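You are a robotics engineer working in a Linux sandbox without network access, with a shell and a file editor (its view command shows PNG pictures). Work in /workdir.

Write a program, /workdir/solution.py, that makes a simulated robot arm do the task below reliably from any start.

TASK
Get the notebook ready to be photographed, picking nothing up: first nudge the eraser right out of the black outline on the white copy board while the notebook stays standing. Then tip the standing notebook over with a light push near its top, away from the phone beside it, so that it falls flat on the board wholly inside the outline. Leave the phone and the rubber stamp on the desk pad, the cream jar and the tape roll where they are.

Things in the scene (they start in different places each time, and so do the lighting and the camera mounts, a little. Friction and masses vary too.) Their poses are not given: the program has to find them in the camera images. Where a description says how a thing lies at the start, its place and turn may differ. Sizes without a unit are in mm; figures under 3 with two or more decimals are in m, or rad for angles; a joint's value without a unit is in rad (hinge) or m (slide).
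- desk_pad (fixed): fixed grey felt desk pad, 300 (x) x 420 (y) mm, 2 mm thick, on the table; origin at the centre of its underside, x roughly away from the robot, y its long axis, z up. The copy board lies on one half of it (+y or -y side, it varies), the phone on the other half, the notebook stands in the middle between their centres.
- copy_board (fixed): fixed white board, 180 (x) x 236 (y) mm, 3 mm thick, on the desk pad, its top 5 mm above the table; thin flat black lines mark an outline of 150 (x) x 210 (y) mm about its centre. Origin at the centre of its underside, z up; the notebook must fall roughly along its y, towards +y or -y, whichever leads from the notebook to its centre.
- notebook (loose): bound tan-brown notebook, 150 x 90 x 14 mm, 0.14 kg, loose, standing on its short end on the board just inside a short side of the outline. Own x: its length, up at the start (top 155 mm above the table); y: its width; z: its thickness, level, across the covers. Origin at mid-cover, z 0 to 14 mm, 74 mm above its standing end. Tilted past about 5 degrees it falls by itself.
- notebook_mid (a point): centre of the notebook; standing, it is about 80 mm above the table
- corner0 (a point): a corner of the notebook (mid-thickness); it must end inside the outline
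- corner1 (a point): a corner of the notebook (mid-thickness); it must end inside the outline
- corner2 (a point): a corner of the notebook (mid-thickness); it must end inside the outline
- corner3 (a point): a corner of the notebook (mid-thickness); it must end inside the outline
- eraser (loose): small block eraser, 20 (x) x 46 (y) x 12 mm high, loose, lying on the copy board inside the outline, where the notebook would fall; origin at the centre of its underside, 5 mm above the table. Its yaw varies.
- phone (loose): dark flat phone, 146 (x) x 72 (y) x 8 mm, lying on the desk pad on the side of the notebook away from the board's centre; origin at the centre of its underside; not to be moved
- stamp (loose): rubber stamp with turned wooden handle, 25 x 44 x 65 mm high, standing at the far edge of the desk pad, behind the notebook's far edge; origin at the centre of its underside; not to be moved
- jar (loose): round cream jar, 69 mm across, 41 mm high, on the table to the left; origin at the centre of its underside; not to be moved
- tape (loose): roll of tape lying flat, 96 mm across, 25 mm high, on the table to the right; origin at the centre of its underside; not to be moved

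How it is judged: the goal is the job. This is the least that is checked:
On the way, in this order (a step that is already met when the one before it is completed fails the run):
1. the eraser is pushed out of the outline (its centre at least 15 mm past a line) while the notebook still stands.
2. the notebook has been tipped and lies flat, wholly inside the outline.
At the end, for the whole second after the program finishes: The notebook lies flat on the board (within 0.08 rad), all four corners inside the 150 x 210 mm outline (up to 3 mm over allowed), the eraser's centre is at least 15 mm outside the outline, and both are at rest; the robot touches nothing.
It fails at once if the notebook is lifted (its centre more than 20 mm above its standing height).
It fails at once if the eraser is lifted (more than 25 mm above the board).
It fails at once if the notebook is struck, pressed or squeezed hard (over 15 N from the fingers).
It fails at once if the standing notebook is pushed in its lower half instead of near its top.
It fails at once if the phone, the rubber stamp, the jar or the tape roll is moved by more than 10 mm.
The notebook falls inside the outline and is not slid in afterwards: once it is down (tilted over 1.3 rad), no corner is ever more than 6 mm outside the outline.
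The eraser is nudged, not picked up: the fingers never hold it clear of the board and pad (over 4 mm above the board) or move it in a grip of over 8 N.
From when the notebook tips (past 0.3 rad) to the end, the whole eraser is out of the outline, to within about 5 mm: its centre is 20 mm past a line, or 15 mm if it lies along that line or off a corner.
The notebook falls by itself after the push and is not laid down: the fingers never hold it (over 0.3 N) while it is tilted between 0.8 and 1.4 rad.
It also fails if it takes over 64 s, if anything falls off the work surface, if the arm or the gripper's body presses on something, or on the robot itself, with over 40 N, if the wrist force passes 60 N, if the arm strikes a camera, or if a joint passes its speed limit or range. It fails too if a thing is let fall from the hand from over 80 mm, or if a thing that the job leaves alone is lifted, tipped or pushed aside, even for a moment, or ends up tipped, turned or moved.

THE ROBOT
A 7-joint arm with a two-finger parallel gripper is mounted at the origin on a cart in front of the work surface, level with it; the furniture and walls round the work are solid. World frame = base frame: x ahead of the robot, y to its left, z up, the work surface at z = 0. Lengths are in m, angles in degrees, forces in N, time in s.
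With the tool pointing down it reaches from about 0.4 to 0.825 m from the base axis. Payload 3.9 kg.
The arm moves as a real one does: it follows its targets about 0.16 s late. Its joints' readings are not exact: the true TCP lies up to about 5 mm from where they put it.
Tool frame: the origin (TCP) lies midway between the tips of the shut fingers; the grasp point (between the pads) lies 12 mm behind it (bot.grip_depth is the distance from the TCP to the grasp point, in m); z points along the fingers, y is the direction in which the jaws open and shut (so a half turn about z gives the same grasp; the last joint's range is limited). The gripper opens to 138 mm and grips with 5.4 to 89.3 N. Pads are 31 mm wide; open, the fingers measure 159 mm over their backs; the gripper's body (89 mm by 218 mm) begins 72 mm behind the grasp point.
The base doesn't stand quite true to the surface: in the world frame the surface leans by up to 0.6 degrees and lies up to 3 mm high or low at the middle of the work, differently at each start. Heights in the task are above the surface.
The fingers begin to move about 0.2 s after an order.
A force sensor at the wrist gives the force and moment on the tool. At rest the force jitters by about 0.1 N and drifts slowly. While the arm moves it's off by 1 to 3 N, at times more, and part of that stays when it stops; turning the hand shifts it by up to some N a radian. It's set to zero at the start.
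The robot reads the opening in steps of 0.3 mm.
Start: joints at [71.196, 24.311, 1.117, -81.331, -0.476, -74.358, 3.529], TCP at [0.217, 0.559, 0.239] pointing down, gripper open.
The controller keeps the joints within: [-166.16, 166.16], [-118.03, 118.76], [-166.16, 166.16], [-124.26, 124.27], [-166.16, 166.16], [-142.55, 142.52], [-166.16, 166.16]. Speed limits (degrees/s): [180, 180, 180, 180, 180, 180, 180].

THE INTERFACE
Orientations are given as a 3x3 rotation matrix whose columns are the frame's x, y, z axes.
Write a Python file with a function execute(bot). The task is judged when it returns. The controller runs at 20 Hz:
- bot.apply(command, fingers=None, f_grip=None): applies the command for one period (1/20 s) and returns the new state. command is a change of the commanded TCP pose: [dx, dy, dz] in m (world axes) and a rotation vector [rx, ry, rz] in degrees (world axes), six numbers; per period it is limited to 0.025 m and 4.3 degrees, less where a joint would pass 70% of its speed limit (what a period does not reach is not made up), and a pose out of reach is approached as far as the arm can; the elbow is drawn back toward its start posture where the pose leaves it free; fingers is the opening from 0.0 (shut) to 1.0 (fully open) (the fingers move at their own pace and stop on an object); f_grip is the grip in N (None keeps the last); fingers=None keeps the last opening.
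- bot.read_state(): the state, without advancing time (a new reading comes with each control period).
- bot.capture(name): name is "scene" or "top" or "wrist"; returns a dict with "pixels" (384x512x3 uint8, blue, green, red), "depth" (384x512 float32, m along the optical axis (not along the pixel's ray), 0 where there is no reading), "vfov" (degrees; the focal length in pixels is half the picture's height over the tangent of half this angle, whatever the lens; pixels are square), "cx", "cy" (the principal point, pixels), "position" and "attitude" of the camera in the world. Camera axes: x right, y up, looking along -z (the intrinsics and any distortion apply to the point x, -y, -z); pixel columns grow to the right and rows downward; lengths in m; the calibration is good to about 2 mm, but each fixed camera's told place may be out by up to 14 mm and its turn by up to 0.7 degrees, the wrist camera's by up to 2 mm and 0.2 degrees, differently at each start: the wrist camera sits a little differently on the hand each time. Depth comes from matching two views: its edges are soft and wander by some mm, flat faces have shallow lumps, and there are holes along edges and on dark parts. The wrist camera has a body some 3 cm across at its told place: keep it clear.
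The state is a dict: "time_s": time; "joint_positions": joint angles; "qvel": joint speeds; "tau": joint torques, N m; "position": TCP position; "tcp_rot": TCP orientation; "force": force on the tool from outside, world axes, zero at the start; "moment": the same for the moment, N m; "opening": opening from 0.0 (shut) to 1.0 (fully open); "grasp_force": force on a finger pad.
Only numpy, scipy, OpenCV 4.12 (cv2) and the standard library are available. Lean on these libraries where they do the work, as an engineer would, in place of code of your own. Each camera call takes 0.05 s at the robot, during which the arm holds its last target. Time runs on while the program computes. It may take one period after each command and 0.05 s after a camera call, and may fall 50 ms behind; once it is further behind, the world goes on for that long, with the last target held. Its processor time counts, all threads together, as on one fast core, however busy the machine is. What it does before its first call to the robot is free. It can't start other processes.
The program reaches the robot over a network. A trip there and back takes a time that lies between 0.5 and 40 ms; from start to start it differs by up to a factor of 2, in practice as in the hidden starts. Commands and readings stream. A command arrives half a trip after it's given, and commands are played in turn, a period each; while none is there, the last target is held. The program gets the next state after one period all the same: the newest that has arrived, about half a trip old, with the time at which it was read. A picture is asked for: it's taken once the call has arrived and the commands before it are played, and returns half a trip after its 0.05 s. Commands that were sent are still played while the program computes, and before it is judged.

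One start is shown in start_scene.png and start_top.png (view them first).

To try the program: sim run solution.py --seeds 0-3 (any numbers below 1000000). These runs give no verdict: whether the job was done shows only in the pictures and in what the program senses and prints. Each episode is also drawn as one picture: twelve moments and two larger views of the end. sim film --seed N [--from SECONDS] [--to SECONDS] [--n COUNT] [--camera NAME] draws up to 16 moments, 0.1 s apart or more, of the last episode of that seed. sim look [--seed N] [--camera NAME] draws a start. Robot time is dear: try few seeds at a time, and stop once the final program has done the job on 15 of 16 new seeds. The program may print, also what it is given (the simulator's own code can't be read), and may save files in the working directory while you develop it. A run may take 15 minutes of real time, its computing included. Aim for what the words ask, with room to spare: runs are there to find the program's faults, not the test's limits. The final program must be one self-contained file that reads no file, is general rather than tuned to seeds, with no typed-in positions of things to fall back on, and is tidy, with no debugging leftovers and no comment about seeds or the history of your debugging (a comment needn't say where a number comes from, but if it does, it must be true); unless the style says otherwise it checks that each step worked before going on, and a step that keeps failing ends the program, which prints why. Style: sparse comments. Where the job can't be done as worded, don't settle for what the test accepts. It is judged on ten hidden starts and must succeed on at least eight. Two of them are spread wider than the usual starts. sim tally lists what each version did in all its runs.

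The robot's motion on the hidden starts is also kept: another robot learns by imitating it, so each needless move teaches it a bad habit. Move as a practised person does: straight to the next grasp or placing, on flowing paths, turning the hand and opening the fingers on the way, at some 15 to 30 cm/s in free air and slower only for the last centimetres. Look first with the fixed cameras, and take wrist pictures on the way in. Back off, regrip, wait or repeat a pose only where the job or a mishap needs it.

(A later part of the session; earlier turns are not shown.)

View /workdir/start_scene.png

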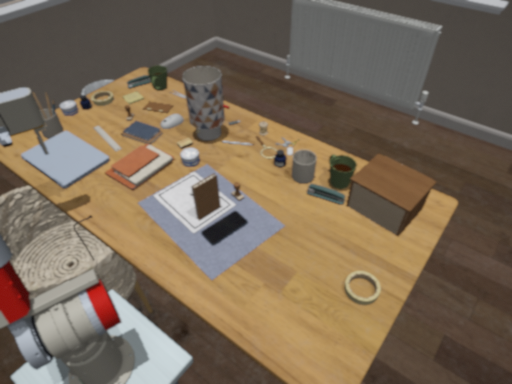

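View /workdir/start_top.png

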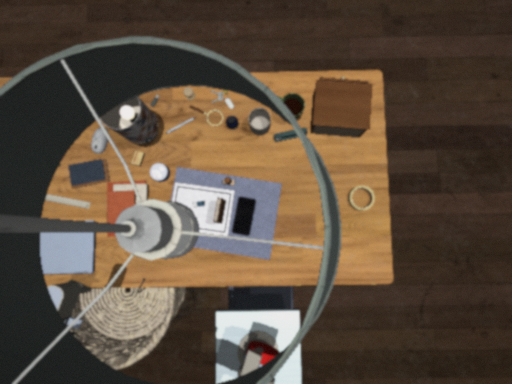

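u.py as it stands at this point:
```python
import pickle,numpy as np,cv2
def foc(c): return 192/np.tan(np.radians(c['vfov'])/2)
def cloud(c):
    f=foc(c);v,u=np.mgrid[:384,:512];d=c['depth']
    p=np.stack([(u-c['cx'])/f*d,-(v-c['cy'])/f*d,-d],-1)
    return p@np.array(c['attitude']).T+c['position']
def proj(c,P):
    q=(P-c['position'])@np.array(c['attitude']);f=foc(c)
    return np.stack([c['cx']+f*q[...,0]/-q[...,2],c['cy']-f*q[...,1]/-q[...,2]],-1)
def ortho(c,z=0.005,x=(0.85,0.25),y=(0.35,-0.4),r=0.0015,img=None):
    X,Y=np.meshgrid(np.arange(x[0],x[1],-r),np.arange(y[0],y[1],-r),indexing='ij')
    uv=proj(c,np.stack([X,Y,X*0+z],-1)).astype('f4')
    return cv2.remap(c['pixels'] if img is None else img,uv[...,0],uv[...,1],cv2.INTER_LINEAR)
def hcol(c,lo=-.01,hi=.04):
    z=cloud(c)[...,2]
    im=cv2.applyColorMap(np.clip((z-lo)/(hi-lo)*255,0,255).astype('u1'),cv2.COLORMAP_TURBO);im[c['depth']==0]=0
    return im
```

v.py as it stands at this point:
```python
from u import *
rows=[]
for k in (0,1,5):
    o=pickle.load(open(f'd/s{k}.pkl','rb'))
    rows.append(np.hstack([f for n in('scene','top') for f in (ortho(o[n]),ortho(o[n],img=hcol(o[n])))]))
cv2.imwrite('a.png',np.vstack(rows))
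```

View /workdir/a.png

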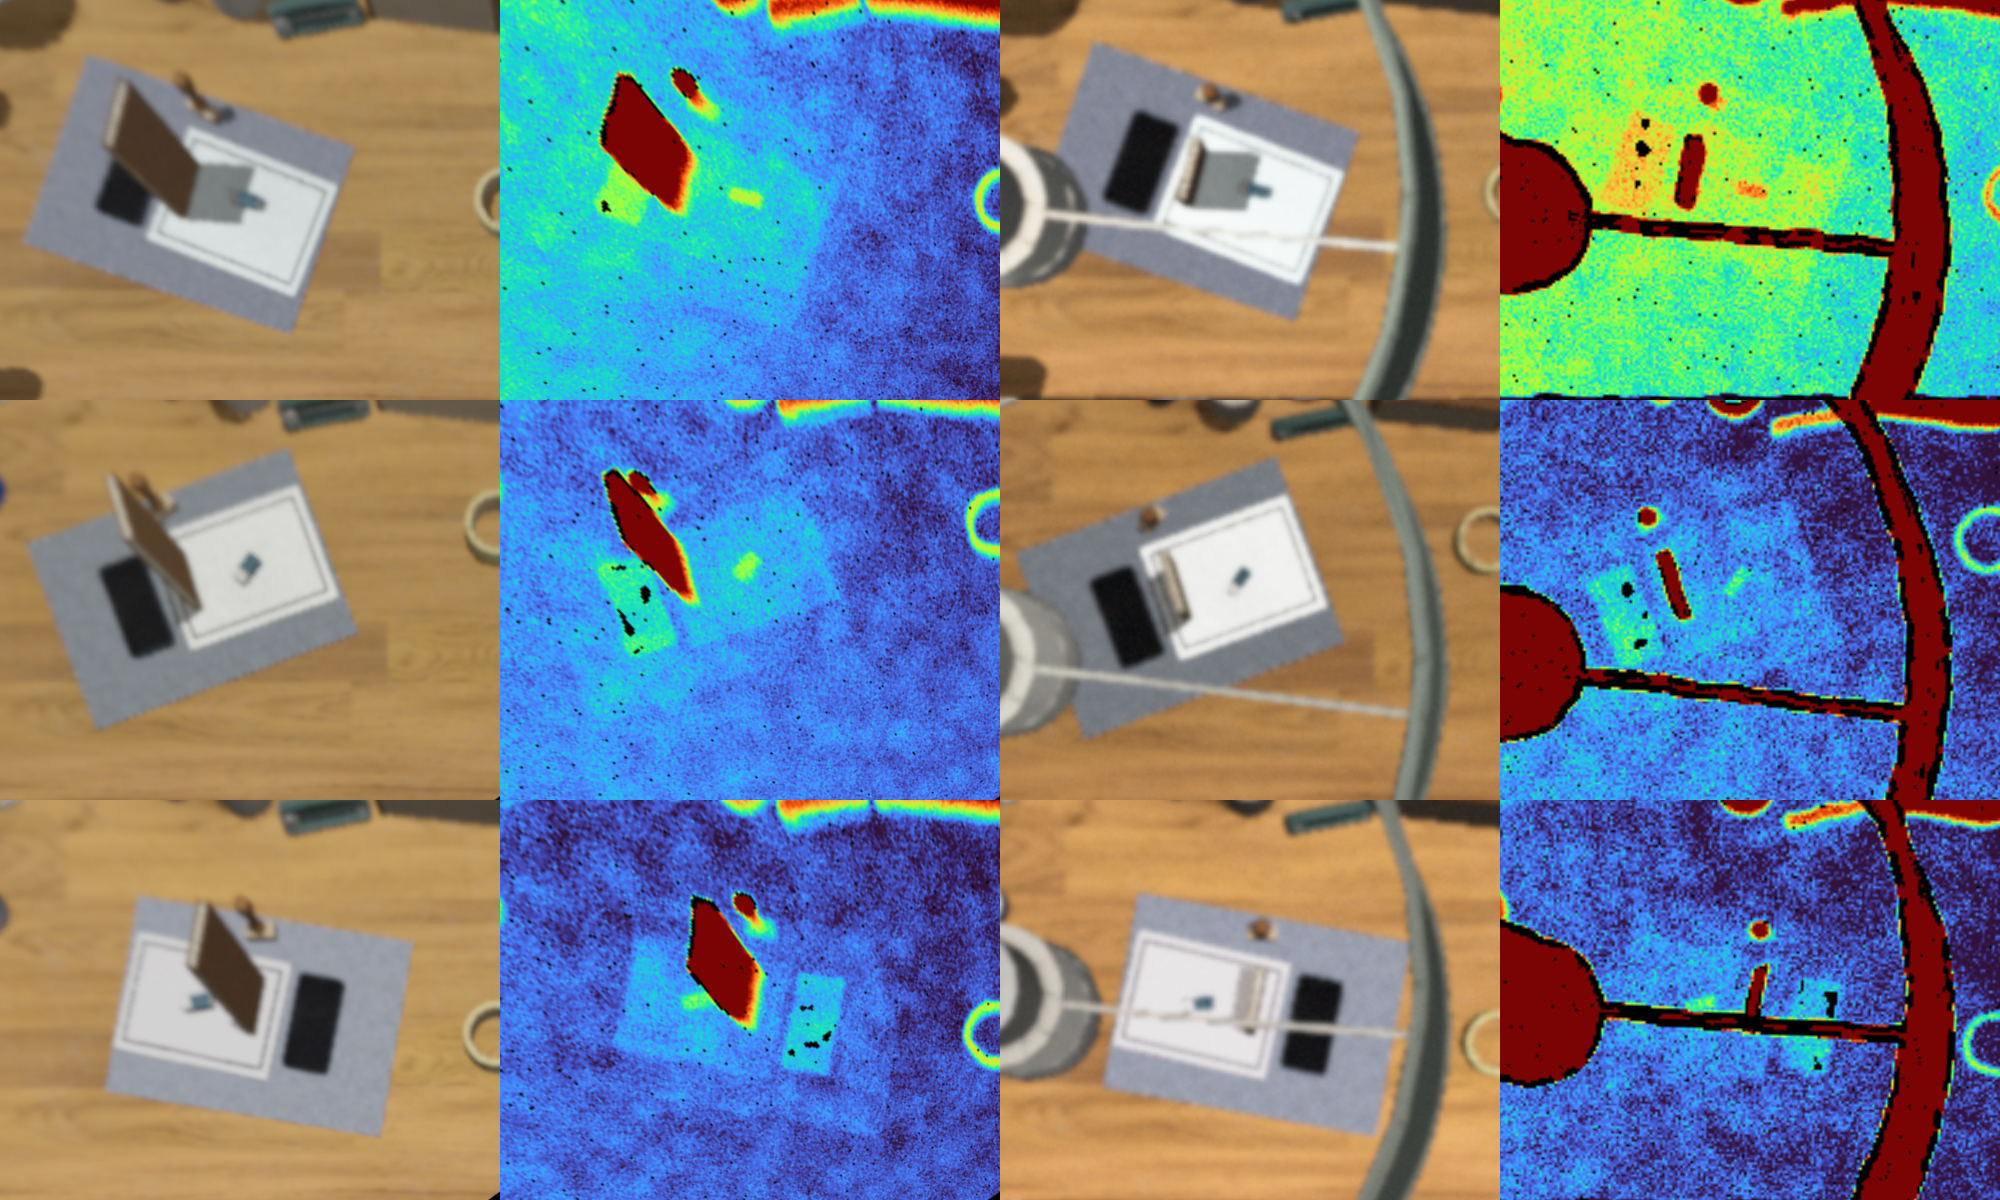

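```bash
cd /workdir; cat > p.py <<'E'
import cv2, numpy as np
from scipy.spatial.transform import Rotation

class Failure(Exception): pass

def rot2(a):
    return np.array([[np.cos(a), -np.sin(a)], [np.sin(a), np.cos(a)]])

class View:
    def __init__(self, shot, step=1):
        self.pixels, self.depth = shot["pixels"], shot["depth"]
        self.origin, self.axes = np.array(shot["position"]), np.array(shot["attitude"])
        self.focal = self.depth.shape[0] / 2 / np.tan(np.radians(shot["vfov"]) / 2)
        self.cx, self.cy = shot["cx"], shot["cy"]
        rows, cols = np.nonzero(self.depth[::step, ::step] > 0)
        rows, cols = rows * step, cols * step
        rays = np.stack([(cols - self.cx) / self.focal, (self.cy - rows) / self.focal, -np.ones(len(rows))], 1)
        self.points = (rays * self.depth[rows, cols, None]) @ self.axes.T + self.origin

def fit_plane(p, bands):
    plane = np.array([0,0,np.median(p[:,2])])
    A=np.c_[p[:,:2],np.ones(len(p))]
    for b in bands:
        k=np.abs(p[:,2]-A@plane)<b
        plane=np.linalg.lstsq(A[k],p[k,2],rcond=None)[0]
    return plane

def coarse(shot):
    v=View(shot);p=v.points
    r=np.hypot(p[:,0],p[:,1])
    p=p[(p[:,0]>.3)&(r<.9)&(abs(p[:,1])<.5)]
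    pl=fit_plane(p[abs(p[:,2])<.04][::7],(.015,.008,.005))
    h=p[:,2]-p[:,:2]@pl[:2]-pl[2]
    q=p[h>.11];hq=h[h>.11]
    c=((q[:,:2]-q[:,:2].min(0))/.008).astype(int)
    g=np.zeros(c.max(0)+1,'u1');g[c[:,0],c[:,1]]=1
    n,l=cv2.connectedComponents(g);l=l[c[:,0],c[:,1]]
    for i in range(1,n):
        s=q[l==i,:2]
        if len(s)<30: continue
        m=s.mean(0);ax=np.linalg.svd(s-m,full_matrices=False)[2]
        e=np.percentile((s-m)@ax.T,[2,98],axis=0)
        top=np.percentile(hq[l==i],95)
        print(len(s),m.round(3),(e[1]-e[0]).round(3),top.round(3),np.degrees(np.arctan(ax[0,1]/ax[0,0])).round(1))
        if abs(top-.155)<.015 and abs(e[1,0]-e[0,0]-.09)<.02 and e[1,1]-e[0,1]<.03:
            nb=m+e.mean(0)@ax; nrm=ax[1]
    def br(sg):
        X=nb+sg*nrm*np.arange(.02,.18,.005)[:,None]
        q=(np.c_[X,X@pl[:2]+pl[2]+.005]-v.origin)@v.axes
        return v.pixels[(v.cy+v.focal*q[:,1]/q[:,2]).astype(int),(v.cx-v.focal*q[:,0]/q[:,2]).astype(int)].min(1).mean()
    if br(-1)>br(1): nrm=-nrm
    return nb,nrm
if __name__=='__main__':
    import pickle
    for k in range(6):
        o=pickle.load(open(f'd/s{k}.pkl','rb'));print(k,coarse(o['scene']))
    from u import *
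    P=cloud(o['wrist']);print('wire',P[160:260,290:380,2].max())
    s=o['state'];c=o['wrist'];print((c['position']-s['position'])@s['tcp_rot'], s['tcp_rot'].T@c['attitude'])
E
python3 p.py
{ sed '/^if __name__/,$d' p.py; cat <<'E'
import pickle
def execute(bot):
    sc=bot.capture('scene');nb,n=coarse(sc)
    s=bot.read_state()
    p0=np.array([.217,.559,.239]);R0=s['tcp_rot']
    y0=np.arctan2(R0[1,0],R0[0,0]);y1=np.arctan2(n[1],n[0])
    log=[];shots=[]
    w=np.array([n[1],-n[0]]);w*=np.sign(w[0])
    cur=np.r_[p0,y0]
    def go(goal,N,caps=()):
        nonlocal cur
        a=cur.copy()
        for i in range(1,N+1):
            t=i/N;x=a+(goal-a)*(10*t**3-15*t**4+6*t**5)
            d=x-cur;cur=x
            s=bot.apply([*d[:3],0,0,np.degrees(d[3])],fingers=0,f_grip=10)
            log.append((cur.copy(),s))
            if i in caps: shots.append((bot.capture('wrist'),bot.read_state()))
    g=np.r_[nb+n*.1+w*.04,.21,y1]
    go(g,85,(60,66,72));go(g,12,(12,))
    g=np.r_[nb+n*.13+w*.04,.07,y1]
    go(g,26,(10,16));go(g,12,(12,))
    pickle.dump(dict(scene=sc,log=log,shots=shots,nb=nb,n=n),open(f'/workdir/d/e{int(nb[0]*1000)}.pkl','wb'))
    print(int(nb[0]*1000))
E
} > ex.py
```

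```text
321 [0.561 0.059] [0.094 0.029] 0.152 -12.2
520 [0.792 0.415] [0.062 0.012] 0.252 -61.6
637 [ 0.829 -0.291] [0.192 0.042] 0.129 78.3
0 (array([0.57001001, 0.06516058]), array([-0.21117599, -0.97744806]))
235 [0.577 0.06 ] [0.102 0.024] 0.151 19.6
351 [ 0.841 -0.278] [0.137 0.027] 0.13 78.1
1 (array([0.58666028, 0.07005357]), array([ 0.3347562 , -0.94230477]))
288 [0.588 0.014] [0.087 0.032] 0.151 3.0
472 [0.796 0.409] [0.058 0.011] 0.252 -62.2
476 [ 0.835 -0.286] [0.161 0.034] 0.129 77.9
Traceback (most recent call last):
  File "/workdir/p.py", line 56, in <module>
    o=pickle.load(open(f'd/s{k}.pkl','rb'));print(k,coarse(o['scene']))
                                                    ~~~~~~^^^^^^^^^^^^
  File "/workdir/p.py", line 51, in coarse
    if br(-1)>br(1): nrm=-nrm
       ~~^^^^
  File "/workdir/p.py", line 48, in br
    X=nb+sg*nrm*np.arange(.02,.18,.005)[:,None]
      ^^
NameError: cannot access free variable 'nb' where it is not associated with a value in enclosing scope. Did you mean: 'np'?
```

```bash
cd /workdir; sed -i 's/e\[0,1\]<.03:/e[0,1]<.05:/; s/nb=m+e.mean(0)@ax; nrm=ax\[1\]/L=cv2.fitLine(s.astype("f4"),cv2.DIST_L1,0,1e-4,.01).ravel().astype(float);nb=L[2:];nrm=np.array([-L[1],L[0]])/' p.py ex.py; python3 p.py;  sim run ex.py --seeds 0,5; ls pics
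```

```text
321 [0.561 0.059] [0.094 0.029] 0.152 -12.2
520 [0.792 0.415] [0.062 0.012] 0.252 -61.6
637 [ 0.829 -0.291] [0.192 0.042] 0.129 78.3
0 (array([0.55372304, 0.05836644]), array([-0.26168585, -0.9651531 ]))
235 [0.577 0.06 ] [0.102 0.024] 0.151 19.6
351 [ 0.841 -0.278] [0.137 0.027] 0.13 78.1
1 (array([0.54905373, 0.04865725]), array([ 0.30773228, -0.951473  ]))
288 [0.588 0.014] [0.087 0.032] 0.151 3.0
472 [0.796 0.409] [0.058 0.011] 0.252 -62.2
476 [ 0.835 -0.286] [0.161 0.034] 0.129 77.9
2 (array([0.58724391, 0.01090282]), array([ 0.03790611, -0.99928129]))
298 [0.64  0.064] [0.084 0.027] 0.152 -19.0
666 [0.8   0.397] [0.074 0.011] 0.253 -62.4
530 [ 0.828 -0.298] [0.169 0.037] 0.13 77.7
3 (array([0.63712263, 0.06282301]), array([-0.3271755 , -0.94496357]))
301 [ 0.619 -0.002] [0.086 0.028] 0.151 -14.9
754 [0.792 0.407] [0.081 0.016] 0.255 -61.5
624 [ 0.827 -0.295] [0.179 0.041] 0.13 77.6
4 (array([ 0.62761623, -0.00648821]), array([-0.24535961, -0.96943212]))
325 [ 0.541 -0.036] [0.084 0.026] 0.152 -8.6
382 [0.798 0.409] [0.052 0.008] 0.254 -62.4
400 [ 0.839 -0.279] [0.14  0.031] 0.13 78.4
5 (array([ 0.54938865, -0.04025679]), array([0.17978121, 0.98370659]))
wire 0.416788679163981
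[ 0.07852117 -0.00554959 -0.17848009] [[ 1.41674149e-03  9.64072873e-01  2.65634124e-01]
 [ 9.99998168e-01 -1.70768593e-03  8.64327157e-04]
 [ 1.28689402e-03  2.65632413e-01 -9.64073527e-01]]
seed 0: ran (8.58 s)
  peaks (forces smoothed over 0.04 s; joint_speed as a share of its limit): {'wrist_N': 2.9, 'joint_speed': 0.2}
  printed:
    298 [0.64  0.064] [0.084 0.027] 0.152 -19.0
    666 [0.8   0.397] [0.074 0.011] 0.253 -62.4
    530 [ 0.828 -0.298] [0.169 0.037] 0.13 77.7
    637
seed 5: ran (8.56 s)
  peaks (forces smoothed over 0.04 s; joint_speed as a share of its limit): {'wrist_N': 1.9, 'joint_speed': 0.21}
  printed:
    325 [ 0.541 -0.036] [0.084 0.026] 0.152 -8.6
    382 [0.798 0.409] [0.052 0.008] 0.254 -62.4
    400 [ 0.839 -0.279] [0.14  0.031] 0.13 78.4
    549
seed 0 drawn, picture: /workdir/pics/film_8_0.png
seed 5 drawn, picture: /workdir/pics/film_8_5.png
2 run
film_8_0.png
film_8_5.png
```

```bash
cd /workdir; cat > v.py <<'E'
from u import *
np.set_printoptions(precision=4,suppress=True,linewidth=160)
rows=[]
for k in (637,549):
    o=pickle.load(open(f'd/e{k}.pkl','rb'))
    sh=[o['shots'][i] for i in (0,2,3,5,6)][1:]
    rows.append(np.hstack([c['pixels'] for c,s in sh]));rows.append(np.hstack([hcol(c,-.01,.03) for c,s in sh]))
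    for c,s in o['shots']: print(s['time_s'],s['position'],(c['position']-s['position'])@s['tcp_rot'])
    for cur,s in o['log'][::4]: print(s['time_s'],cur[:3],s['position']-cur[:3],np.round(np.degrees(np.arctan2(s['tcp_rot'][1,0],s['tcp_rot'][0,0])-cur[3]),1),s['tcp_rot'][:2,2],s['force'].round(1),round(s['opening'],2))
cv2.imwrite('a.png',np.vstack(rows))
E
python3 v.py
```

View /workdir/a.png

View /workdir/pics/film_8_0.png

```text
3.125 [0.557  0.0693 0.2164] [ 0.0665 -0.0052 -0.1789]
3.4917 [0.5927 0.0144 0.2149] [ 0.07   -0.0032 -0.1785]
3.8583 [ 0.6178 -0.0213  0.2134] [ 0.0765 -0.0033 -0.1788]
5.175 [ 0.6426 -0.0408  0.21  ] [ 0.0789 -0.0059 -0.1786]
5.7417 [ 0.6407 -0.0496  0.1885] [ 0.0769 -0.0059 -0.1835]
6.1083 [ 0.6369 -0.0603  0.1326] [ 0.0764 -0.0056 -0.1881]
7.275 [ 0.6313 -0.0726  0.066 ] [ 0.0785 -0.0056 -0.1788]
0.1083 [0.217 0.559 0.239] [-0.0052  0.0039 -0.0068] 0.0 [-0.0077 -0.0041] [-0.   0.  -0.6] 1.0
0.3083 [0.2178 0.5579 0.2389] [-0.0059  0.0051 -0.0066] 0.3 [-0.0076 -0.0037] [ 0.  -0.2 -0.1] 0.98
0.5083 [0.2213 0.5529 0.2387] [-0.0083  0.0093 -0.0047] 1.3 [-0.0051 -0.0021] [-0.4  0.3 -0.8] 0.62
0.7083 [0.2289 0.5421 0.2382] [-0.0071  0.0124  0.0009] 2.4 [0.0019 0.0014] [-0.7 -0.2 -0. ] 0.23
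0.9083 [0.2416 0.524  0.2373] [-0.0106  0.0166  0.0009] 4.0 [0.0012 0.0011] [ 0.1  0.  -0.8] 0.01
1.1083 [0.2597 0.4984 0.2361] [-0.015   0.0223  0.001 ] 5.8 [0.0007 0.0007] [ 0.7  0.5 -0.6] 0.0
1.3083 [0.2831 0.4652 0.2345] [-0.0194  0.0287  0.0015] 7.7 [0.0008 0.0009] [-0.1  0.4 -0.7] 0.0
1.5083 [0.3112 0.4252 0.2326] [-0.0234  0.0346  0.002 ] 9.5 [0.0011 0.0011] [ 2.2 -0.1 -0.7] 0.0
1.7083 [0.3434 0.3795 0.2304] [-0.0267  0.0396  0.0024] 10.9 [0.0012 0.0013] [ 2.7 -0.8 -0.5] 0.0
1.9083 [0.3786 0.3296 0.228 ] [-0.0292  0.0433  0.0027] 12.0 [0.0015 0.0015] [ 3.1 -2.3 -0.2] 0.0
2.1083 [0.4155 0.2771 0.2255] [-0.0307  0.0456  0.0031] 12.7 [0.0018 0.0022] [ 3.1 -2.6 -0.7] 0.0
2.3083 [0.453  0.2239 0.2229] [-0.0323  0.0453  0.0054] 12.9 [0.0038 0.0059] [ 3.1 -3.4  0.7] 0.0
2.5083 [0.4896 0.1719 0.2204] [-0.0369  0.0421  0.0027] 12.5 [-0.0072  0.0012] [ 2.1 -5.9 -1.6] 0.0
2.7083 [0.5242 0.1229 0.2181] [-0.0337  0.0409  0.0027] 11.8 [-0.0019  0.0035] [ 2.3 -5.5 -1.2] 0.0
2.9083 [0.5554 0.0785 0.2159] [-0.0313  0.0374  0.0026] 10.6 [-0.0018  0.0036] [ 2.2 -7.4 -0.7] 0.0
3.175 [0.5824 0.0401 0.2141] [-0.0182  0.0193  0.0017] 5.5 [0.002  0.0036] [ 1.8 -7.3 -1.6] 0.0
3.375 [0.6045 0.0087 0.2126] [-0.0245  0.0217  0.0026] 6.4 [-0.0056  0.003 ] [-0.7 -7.5 -1.2] 0.0
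3.6417 [ 0.6212 -0.015   0.2114] [-0.0171  0.0042  0.0033] 3.2 [ 0.0015 -0.005 ] [ -1.5 -11.1  -0.8] 0.0
3.9083 [ 0.6326 -0.0312  0.2107] [-0.0116  0.006   0.0024] 1.4 [-0.001   0.0024] [-0.5 -7.9 -1. ] 0.0
4.1083 [ 0.6391 -0.0404  0.2102] [-0.0079  0.0016  0.0014] 0.9 [0.0008 0.0016] [-0.8 -7.8 -0.2] 0.0
4.3083 [ 0.6418 -0.0442  0.21  ] [-0.0033  0.0019 -0.0002] 0.2 [0.     0.0009] [-1.1 -7.5 -0.9] 0.0
4.5083 [ 0.6422 -0.0448  0.21  ] [-0.0011  0.0015 -0.0019] -0.3 [-0.003  -0.0001] [-1.4 -7.7 -0.6] 0.0
4.7083 [ 0.6422 -0.0448  0.21  ] [ 0.0003  0.0013 -0.004 ] -0.5 [-0.0066 -0.0009] [-1.7 -7.6 -0.8] 0.0
4.9083 [ 0.6422 -0.0448  0.21  ] [0.003  0.0016 0.0002] -0.4 [ 0.0038 -0.0013] [-0.9 -7.7 -0.2] 0.0
5.1083 [ 0.6422 -0.0448  0.21  ] [0.0008 0.0033 0.    ] -0.3 [ 0.0006 -0.0002] [-1.7 -7.7 -0.5] 0.0
5.375 [ 0.6419 -0.0456  0.206 ] [0.0002 0.0026 0.0035] -0.4 [-0.0001 -0.0004] [-1.4 -7.5 -0.2] 0.0
5.575 [ 0.6405 -0.0497  0.1857] [0.0012 0.0041 0.0169] -0.5 [ 0.0011 -0.    ] [-1.3 -7.4  0.1] 0.0
5.8417 [ 0.638  -0.0569  0.1501] [0.0008 0.0046 0.027 ] -0.7 [0.0033 0.0009] [-1.  -7.9 -0.8] 0.0
6.0417 [ 0.6352 -0.0649  0.1108] [0.0028 0.0073 0.0346] -0.6 [0.0046 0.0007] [-0.9 -7.7  0.2] 0.0
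6.3083 [ 0.6332 -0.0707  0.0818] [0.0028 0.0039 0.0239] -0.6 [ 0.0055 -0.0006] [-1.7 -8.   0. ] 0.0
6.5083 [ 0.6324 -0.073   0.0706] [0.0006 0.0028 0.0096] -0.5 [0.     0.0001] [-2.3 -7.8 -1.1] 0.0
6.7083 [ 0.6324 -0.0731  0.07  ] [-0.0005  0.0009  0.0009] -0.5 [-0.0013  0.0001] [-1.3 -7.4 -0.6] 0.0
6.9083 [ 0.6324 -0.0731  0.07  ] [-0.0004  0.0008 -0.0012] -0.5 [-0.0017 -0.0001] [-1.7 -7.2 -0.2] 0.0
7.1083 [ 0.6324 -0.0731  0.07  ] [-0.0007  0.0007 -0.0028] -0.5 [-0.0038 -0.0002] [-1.7 -7.3 -0.3] 0.0
3.1167 [0.5264 0.1456 0.2166] [ 0.0847 -0.0125 -0.1788]
3.4833 [0.5629 0.1036 0.2137] [ 0.0814 -0.0103 -0.1787]
3.85 [0.5889 0.0734 0.2107] [ 0.0802 -0.0087 -0.1788]
5.1583 [0.6078 0.0516 0.2086] [ 0.0785 -0.0057 -0.1786]
5.725 [0.6073 0.055  0.1887] [ 0.0775 -0.0054 -0.1856]
6.0917 [0.6101 0.0677 0.1313] [ 0.0764 -0.0056 -0.1882]
7.25 [0.6119 0.0813 0.0693] [ 0.0786 -0.0056 -0.1786]
0.1083 [0.217 0.559 0.239] [-0.0069  0.0044 -0.001 ] 0.0 [-0.0064  0.0053] [-0.1 -0.1 -0.1] 1.0
0.3083 [0.2177 0.5581 0.2389] [-0.0076  0.0053 -0.0008] -0.0 [-0.0064  0.0054] [-0.1 -0.1 -0.1] 0.98
0.5083 [0.2209 0.5539 0.2387] [-0.0083  0.0084  0.0006] -0.0 [-0.004   0.0064] [-0.2  0.5 -0.3] 0.62
0.7083 [0.2279 0.5447 0.2382] [-0.007   0.0112  0.0026] -0.4 [0.0001 0.0055] [ 0.  -0.3  0.2] 0.23
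0.9083 [0.2396 0.5296 0.2373] [-0.0094  0.0141  0.0013] -0.5 [0.0017 0.0016] [-0.3  0.2 -0.4] 0.01
1.1083 [0.2561 0.508  0.2361] [-0.0134  0.0187  0.0011] -0.6 [0.0017 0.0003] [-0.9 -0.2  0.6] 0.0
1.3083 [0.2776 0.4801 0.2345] [-0.0177  0.024   0.0012] -0.8 [0.0008 0.0003] [-0.7  1.  -0.3] 0.0
1.5083 [0.3034 0.4464 0.2326] [-0.0214  0.0289  0.0016] -0.9 [0.001  0.0004] [-0.3 -0.2  0.3] 0.0
1.7083 [0.3329 0.4079 0.2304] [-0.0244  0.033   0.002 ] -1.0 [0.0012 0.0006] [-0.5 -0.1 -0.2] 0.0
1.9083 [0.3651 0.3659 0.228 ] [-0.0267  0.0362  0.0024] -1.0 [0.0013 0.0007] [0.2 0.1 0.2] 0.0
2.1083 [0.399  0.3218 0.2255] [-0.0281  0.038   0.0025] -1.1 [0.0015 0.0007] [ 0.4  0.1 -0. ] 0.0
2.3083 [0.4333 0.277  0.2229] [-0.0287  0.0385  0.003 ] -1.1 [0.002  0.0012] [-0.5 -1.  -0.2] 0.0
2.5083 [0.4669 0.2332 0.2204] [-0.03    0.0362  0.0045] -1.1 [0.0034 0.0025] [ 0.4 -0.3  0.5] 0.0
2.7083 [0.4985 0.192  0.2181] [-0.0331  0.0319  0.0027] -1.1 [-0.0067 -0.0028] [ 0.2  0.1 -0.1] 0.0
2.9083 [0.5272 0.1546 0.2159] [-0.0298  0.0297  0.0026] -1.0 [-0.0035 -0.0008] [ 0.3 -0.5 -0.1] 0.0
3.1667 [0.5519 0.1223 0.2141] [-0.019   0.0144  0.002 ] -1.1 [-0.0016 -0.0013] [ 0.1 -0.7  0.4] 0.0
3.3667 [0.5722 0.0959 0.2126] [-0.0197  0.0155  0.0021] -1.4 [-0.0022 -0.0019] [ 0.  -0.1 -0. ] 0.0
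3.6333 [0.5875 0.076  0.2114] [-0.0114  0.0099  0.0012] -1.1 [0.0018 0.0007] [-0.7 -0.4 -0.3] 0.0
3.9 [0.5979 0.0624 0.2107] [-0.0061  0.0089 -0.0002] -0.4 [-0.0003  0.0016] [-0.   0.3 -0.7] 0.0
4.1 [0.6039 0.0546 0.2102] [-0.0051  0.0089 -0.0003] -0.3 [0.0003 0.0007] [-0.4 -0.2  0.1] 0.0
4.3 [0.6063 0.0514 0.21  ] [-0.0025  0.0061 -0.0004] -0.1 [0.0002 0.0007] [-0.6 -0.1  0.3] 0.0
4.5 [0.6067 0.0509 0.21  ] [-0.0006  0.0013 -0.0005] -0.3 [0. 0.] [-0.1 -0.1  0.1] 0.0
4.7 [0.6067 0.0509 0.21  ] [-0.      0.0007 -0.0007] -0.2 [-0.0003  0.0001] [-0.1 -0.4  0.3] 0.0
4.9 [0.6067 0.0509 0.21  ] [ 0.0005  0.0007 -0.001 ] -0.3 [-0.0006 -0.0001] [-0.1 -0.1  0. ] 0.0
5.1 [0.6067 0.0509 0.21  ] [ 0.0009  0.0007 -0.0013] -0.3 [-0.0008 -0.0002] [-0.1  0.2 -0. ] 0.0
5.3583 [0.6069 0.0518 0.206 ] [ 0.0012 -0.0001  0.0025] -0.3 [-0.001  -0.0002] [ 0.   0.  -0.2] 0.0
5.5583 [0.6077 0.056  0.1857] [ 0.     -0.0031  0.018 ] -0.3 [0.0026 0.0005] [ 0.2 -0.3  0.1] 0.0
5.825 [0.609  0.0636 0.1501] [-0.0023 -0.0056  0.0255] -0.4 [-0.0007  0.0003] [-0.4 -0.5  0.5] 0.0
6.025 [0.6105 0.0718 0.1108] [-0.0009 -0.0069  0.0334] -0.4 [0.0021 0.0005] [-0.4 -0.5 -0. ] 0.0
6.2917 [0.6117 0.0779 0.0818] [-0.0007 -0.0048  0.0229] -0.4 [0.0008 0.    ] [-0.6 -0.4 -0.1] 0.0
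6.4917 [0.6121 0.0803 0.0706] [-0.0007 -0.0015  0.0094] -0.3 [-0.0008  0.0003] [ 0.2 -0.4 -0.9] 0.0
6.6917 [0.6121 0.0804 0.07  ] [-0.0002  0.0002  0.0008] -0.3 [-0.0002 -0.0001] [-0.  -0.3 -0.2] 0.0
6.8917 [0.6121 0.0804 0.07  ] [-0.0001  0.0013 -0.0001] -0.2 [0.0005 0.0001] [-0.1 -0.3 -0. ] 0.0
7.0917 [0.6121 0.0804 0.07  ] [-0.0002  0.0014 -0.0004] -0.2 [0.0001 0.    ] [-0.2 -0.3  0. ] 0.0
```

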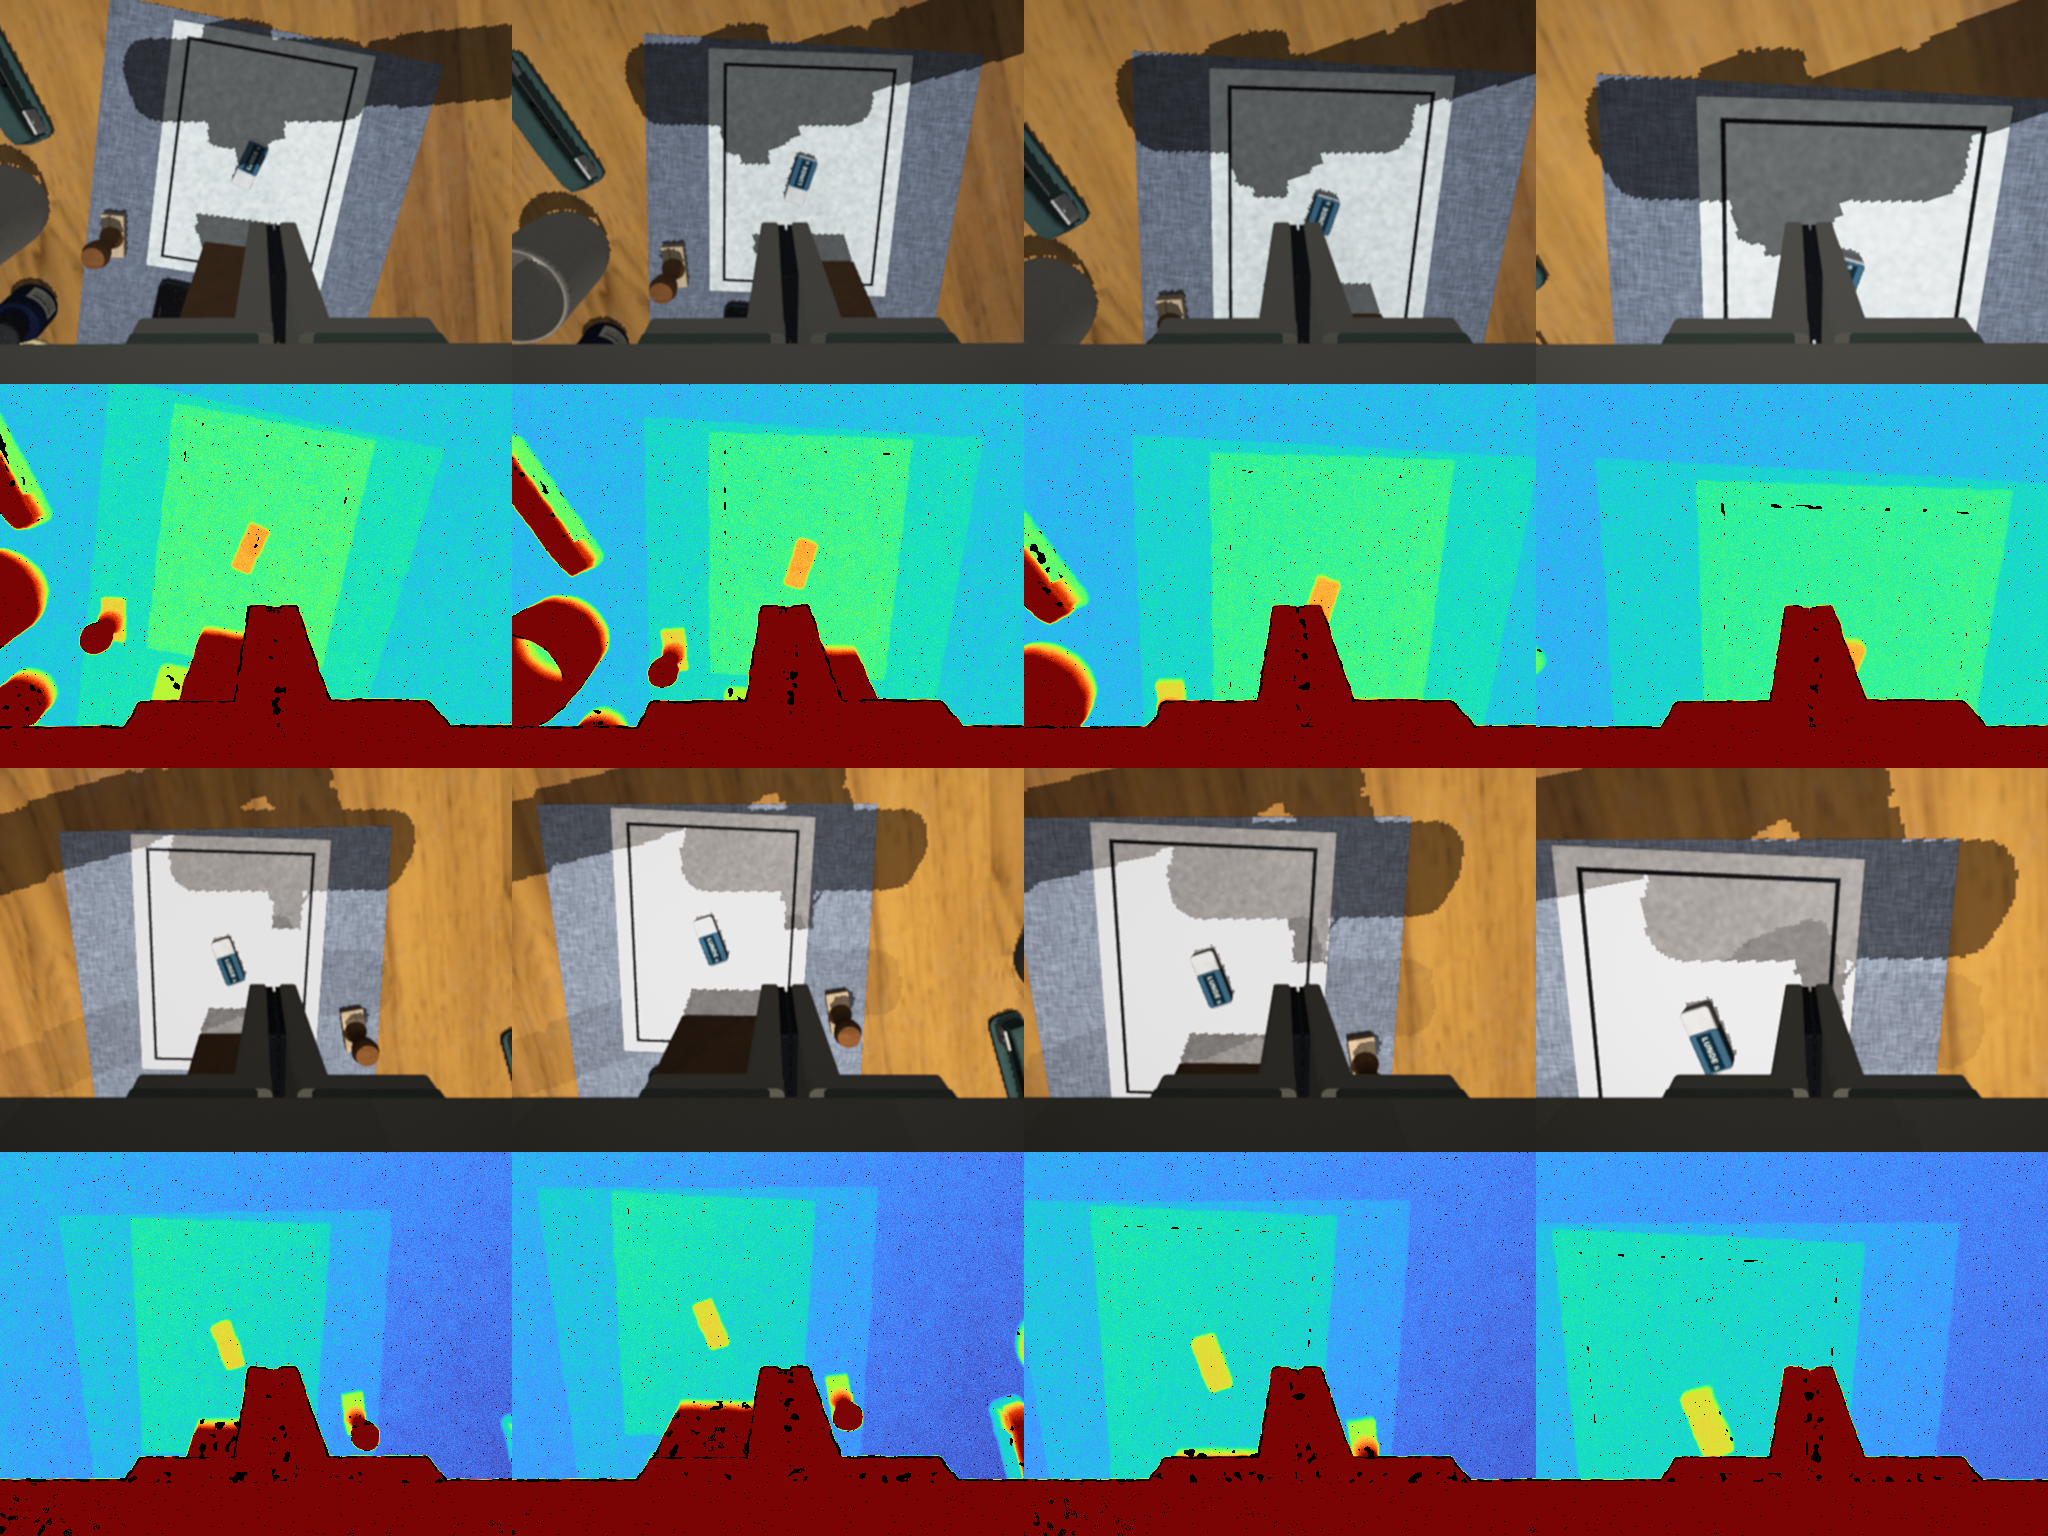

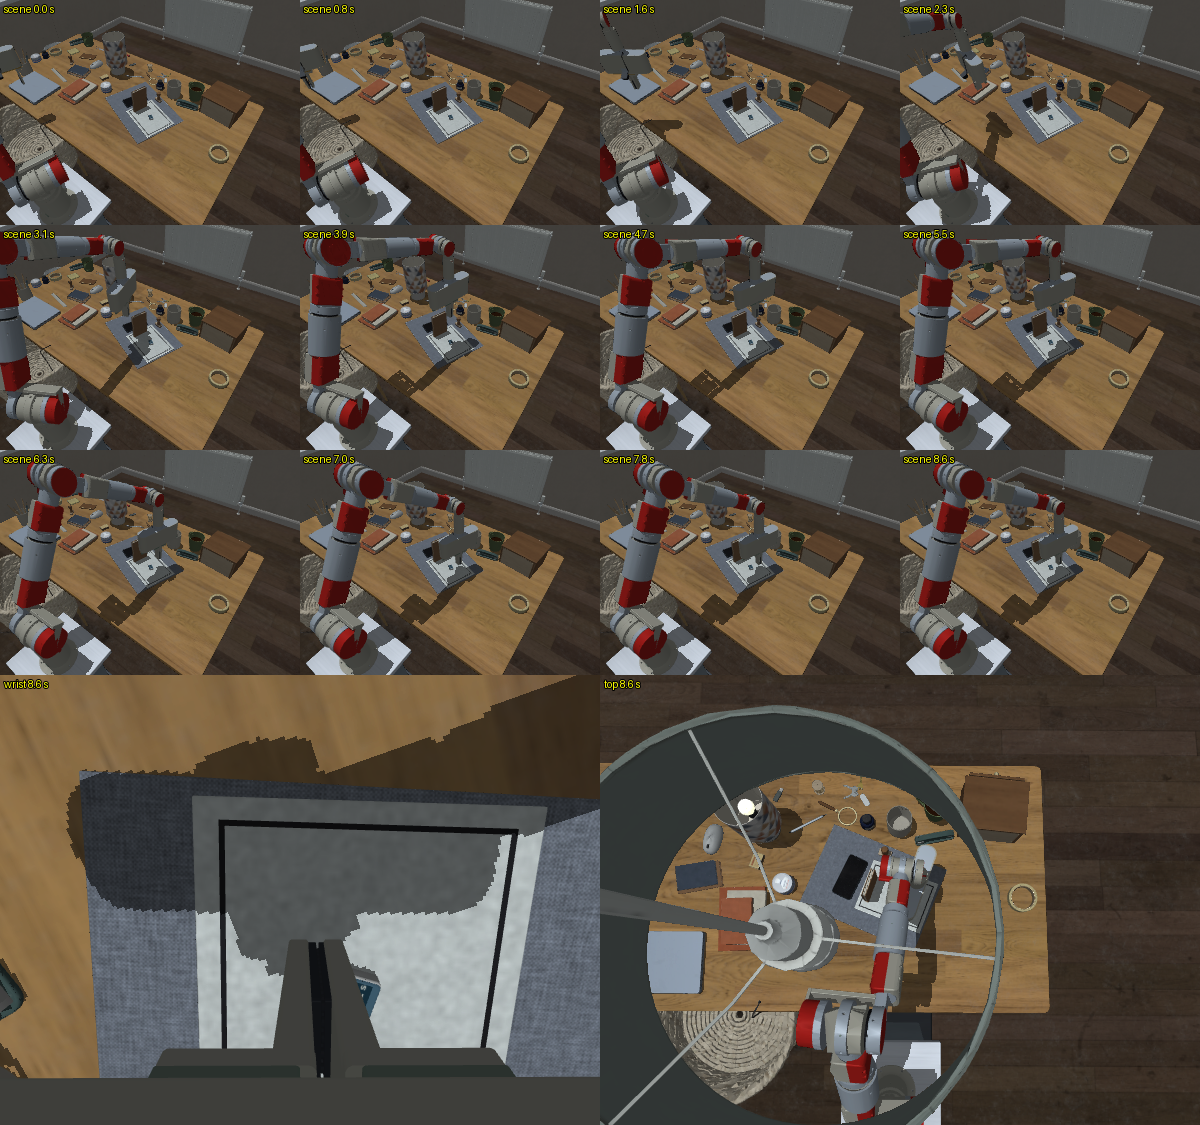

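```bash
cd /workdir; cat > v.py <<'E'
from u import *
np.set_printoptions(precision=4,suppress=True,linewidth=160)
for k in (637,549):
    o=pickle.load(open(f'd/e{k}.pkl','rb'))
    c,s=o['shots'][3]
    P=(cloud(c)[(c['depth']>0)&(c['depth']<.2)]-s['position'])@s['tcp_rot']
    for z in np.arange(.004,-.11,-.006):
        q=P[(abs(P[:,2]-z)<.001)]
        if len(q)>5: print(round(z,3),len(q),np.percentile(q[:,0],[5,50,95]),np.percentile(q[:,1],[1,99]))
    n=o['n'];w=np.array([n[1],-n[0]])
    for c,s in o['shots']:
        P=cloud(c)[c['depth']>0];L=np.c_[(P[:,:2]-o['nb'])@n,(P[:,:2]-o['nb'])@w,P[:,2]]
        b=L[(abs(L[:,0]-.1)<.06)&(abs(L[:,1])<.06)&(L[:,2]<.03)]
        z=np.median(b[:,2]);e=b[b[:,2]>z+.009];bb=b[abs(b[:,2]-z)<.003]
        f=L[(abs(L[:,0])<.04)&(abs(L[:,1])<.08)&(L[:,2]>.03)&(L[:,2]<.1)]
        print(round(z,4),np.linalg.lstsq(np.c_[bb[:,:2],np.ones(len(bb))],bb[:,2],rcond=None)[0],e.mean(0),len(e),np.median(f[:,0]) if len(f) else 0)
E
python3 v.py; for s in 6 7 8 9; do sim look --seed $s --camera top; done
```

```text
0.004 8 [0.0013 0.0102 0.0112] [-0.012   0.0119]
-0.002 20 [0.0031 0.0128 0.0135] [-0.0125  0.0105]
-0.008 79 [-0.0044  0.014   0.0145] [-0.0345  0.0834]
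-0.014 88 [0.0111 0.0141 0.0148] [-0.0112  0.0121]
-0.02 100 [0.0117 0.0141 0.0148] [-0.0099  0.0135]
-0.026 111 [0.0115 0.0139 0.0146] [-0.0292  0.0116]
-0.032 124 [0.0105 0.014  0.0147] [-0.0141  0.0133]
-0.038 156 [0.011  0.014  0.0145] [-0.0741  0.0111]
-0.044 169 [0.0102 0.0139 0.0146] [-0.0134  0.0537]
-0.05 587 [-0.0108  0.008   0.0143] [-0.0124  0.0112]
-0.056 214 [-0.0075  0.014   0.0147] [-0.0391  0.0226]
-0.062 230 [0.0001 0.0141 0.0146] [-0.0409  0.0198]
-0.068 254 [0.0047 0.014  0.0147] [-0.0226  0.0502]
-0.074 278 [0.0074 0.0141 0.0147] [-0.0349  0.0132]
-0.08 104 [0.0086 0.0154 0.0163] [-0.0697  0.0439]
-0.086 547 [0.0143 0.0189 0.0195] [-0.0513  0.0439]
-0.092 1589 [0.0173 0.0191 0.0198] [-0.0406  0.0364]
-0.098 181 [0.02   0.0207 0.0214] [-0.0587  0.0481]
-0.104 1208 [0.0239 0.0245 0.0251] [-0.0577  0.0451]
0.0067 [-0.0047  0.0021  0.007 ] [ 0.0798 -0.0169  0.0183] 1206 -0.004845358778321733
0.0064 [-0.0029  0.0005  0.0066] [ 0.0801 -0.0173  0.018 ] 1001 -0.005498620934644048
0.0061 [-0.0023  0.0012  0.0063] [ 0.08   -0.018   0.0175] 921 -0.005592152015079387
0.0057 [-0.0022  0.0024  0.0058] [ 0.0799 -0.018   0.0173] 932 -0.005918970385109662
0.0056 [-0.0021  0.0022  0.0057] [ 0.0797 -0.0183  0.0172] 1029 -0.005519370162107709
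0.0055 [-0.0024  0.0026  0.0057] [ 0.0887 -0.0156  0.0174] 755 0.01954539567491068
0.0052 [-0.0029  0.0021  0.0055] [ 0.0972 -0.0133  0.018 ] 402 0
0.004 10 [-0.0033  0.0106  0.0139] [-0.0129  0.0169]
-0.002 24 [-0.0247  0.0158  0.0167] [-0.025   0.0175]
-0.008 74 [0.0138 0.0163 0.0171] [-0.0361  0.0112]
-0.014 86 [0.0057 0.0163 0.0167] [-0.0122  0.0284]
-0.02 92 [0.0102 0.016  0.0167] [-0.0119  0.0199]
-0.026 119 [0.0096 0.016  0.0168] [-0.013   0.0164]
-0.032 128 [0.0146 0.016  0.0168] [-0.0117  0.0204]
-0.038 135 [0.0139 0.0159 0.0165] [-0.0111  0.0128]
-0.044 168 [0.0046 0.0159 0.0166] [-0.0241  0.0132]
-0.05 679 [-0.0059  0.0079  0.0165] [-0.011   0.0116]
-0.056 186 [0.0011 0.0162 0.0167] [-0.0179  0.0134]
-0.062 226 [0.0068 0.0163 0.0169] [-0.0208  0.038 ]
-0.068 266 [0.0096 0.0161 0.0167] [-0.0312  0.0455]
-0.074 281 [0.0132 0.0162 0.0168] [-0.0439  0.0401]
-0.08 71 [0.0129 0.018  0.0189] [-0.0544  0.0463]
-0.086 917 [0.0203 0.0212 0.0218] [-0.038   0.0468]
-0.092 1236 [0.0202 0.0213 0.0219] [-0.0461  0.0369]
-0.098 149 [0.0233 0.0239 0.0244] [-0.0564  0.0449]
-0.104 2309 [0.0264 0.0269 0.0275] [-0.0574  0.045 ]
0.0027 [ 0.0052 -0.0073  0.0022] [ 0.0916 -0.0185  0.015 ] 413 0
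0.0027 [ 0.0045 -0.0073  0.0022] [ 0.0993 -0.0233  0.0147] 390 0.01967355857291422
0.0027 [ 0.005  -0.0073  0.0021] [ 0.0898 -0.02    0.0143] 915 0.012063437461367517
0.0026 [ 0.0046 -0.0083  0.002 ] [ 0.0903 -0.02    0.0141] 953 0.011939393038825402
0.0026 [ 0.0047 -0.0078  0.002 ] [ 0.09   -0.0195  0.0142] 1033 0.011816175740002306
0.0024 [ 0.0049 -0.0078  0.0018] [ 0.0901 -0.0194  0.0141] 1356 0.025400715070521336
0.0023 [ 0.0031 -0.0071  0.0018] [ 0.0917 -0.0187  0.0141] 2158 0
picture: /workdir/pics/look_1.png
picture: /workdir/pics/look_2.png
picture: /workdir/pics/look_3.png
picture: /workdir/pics/look_4.png
```

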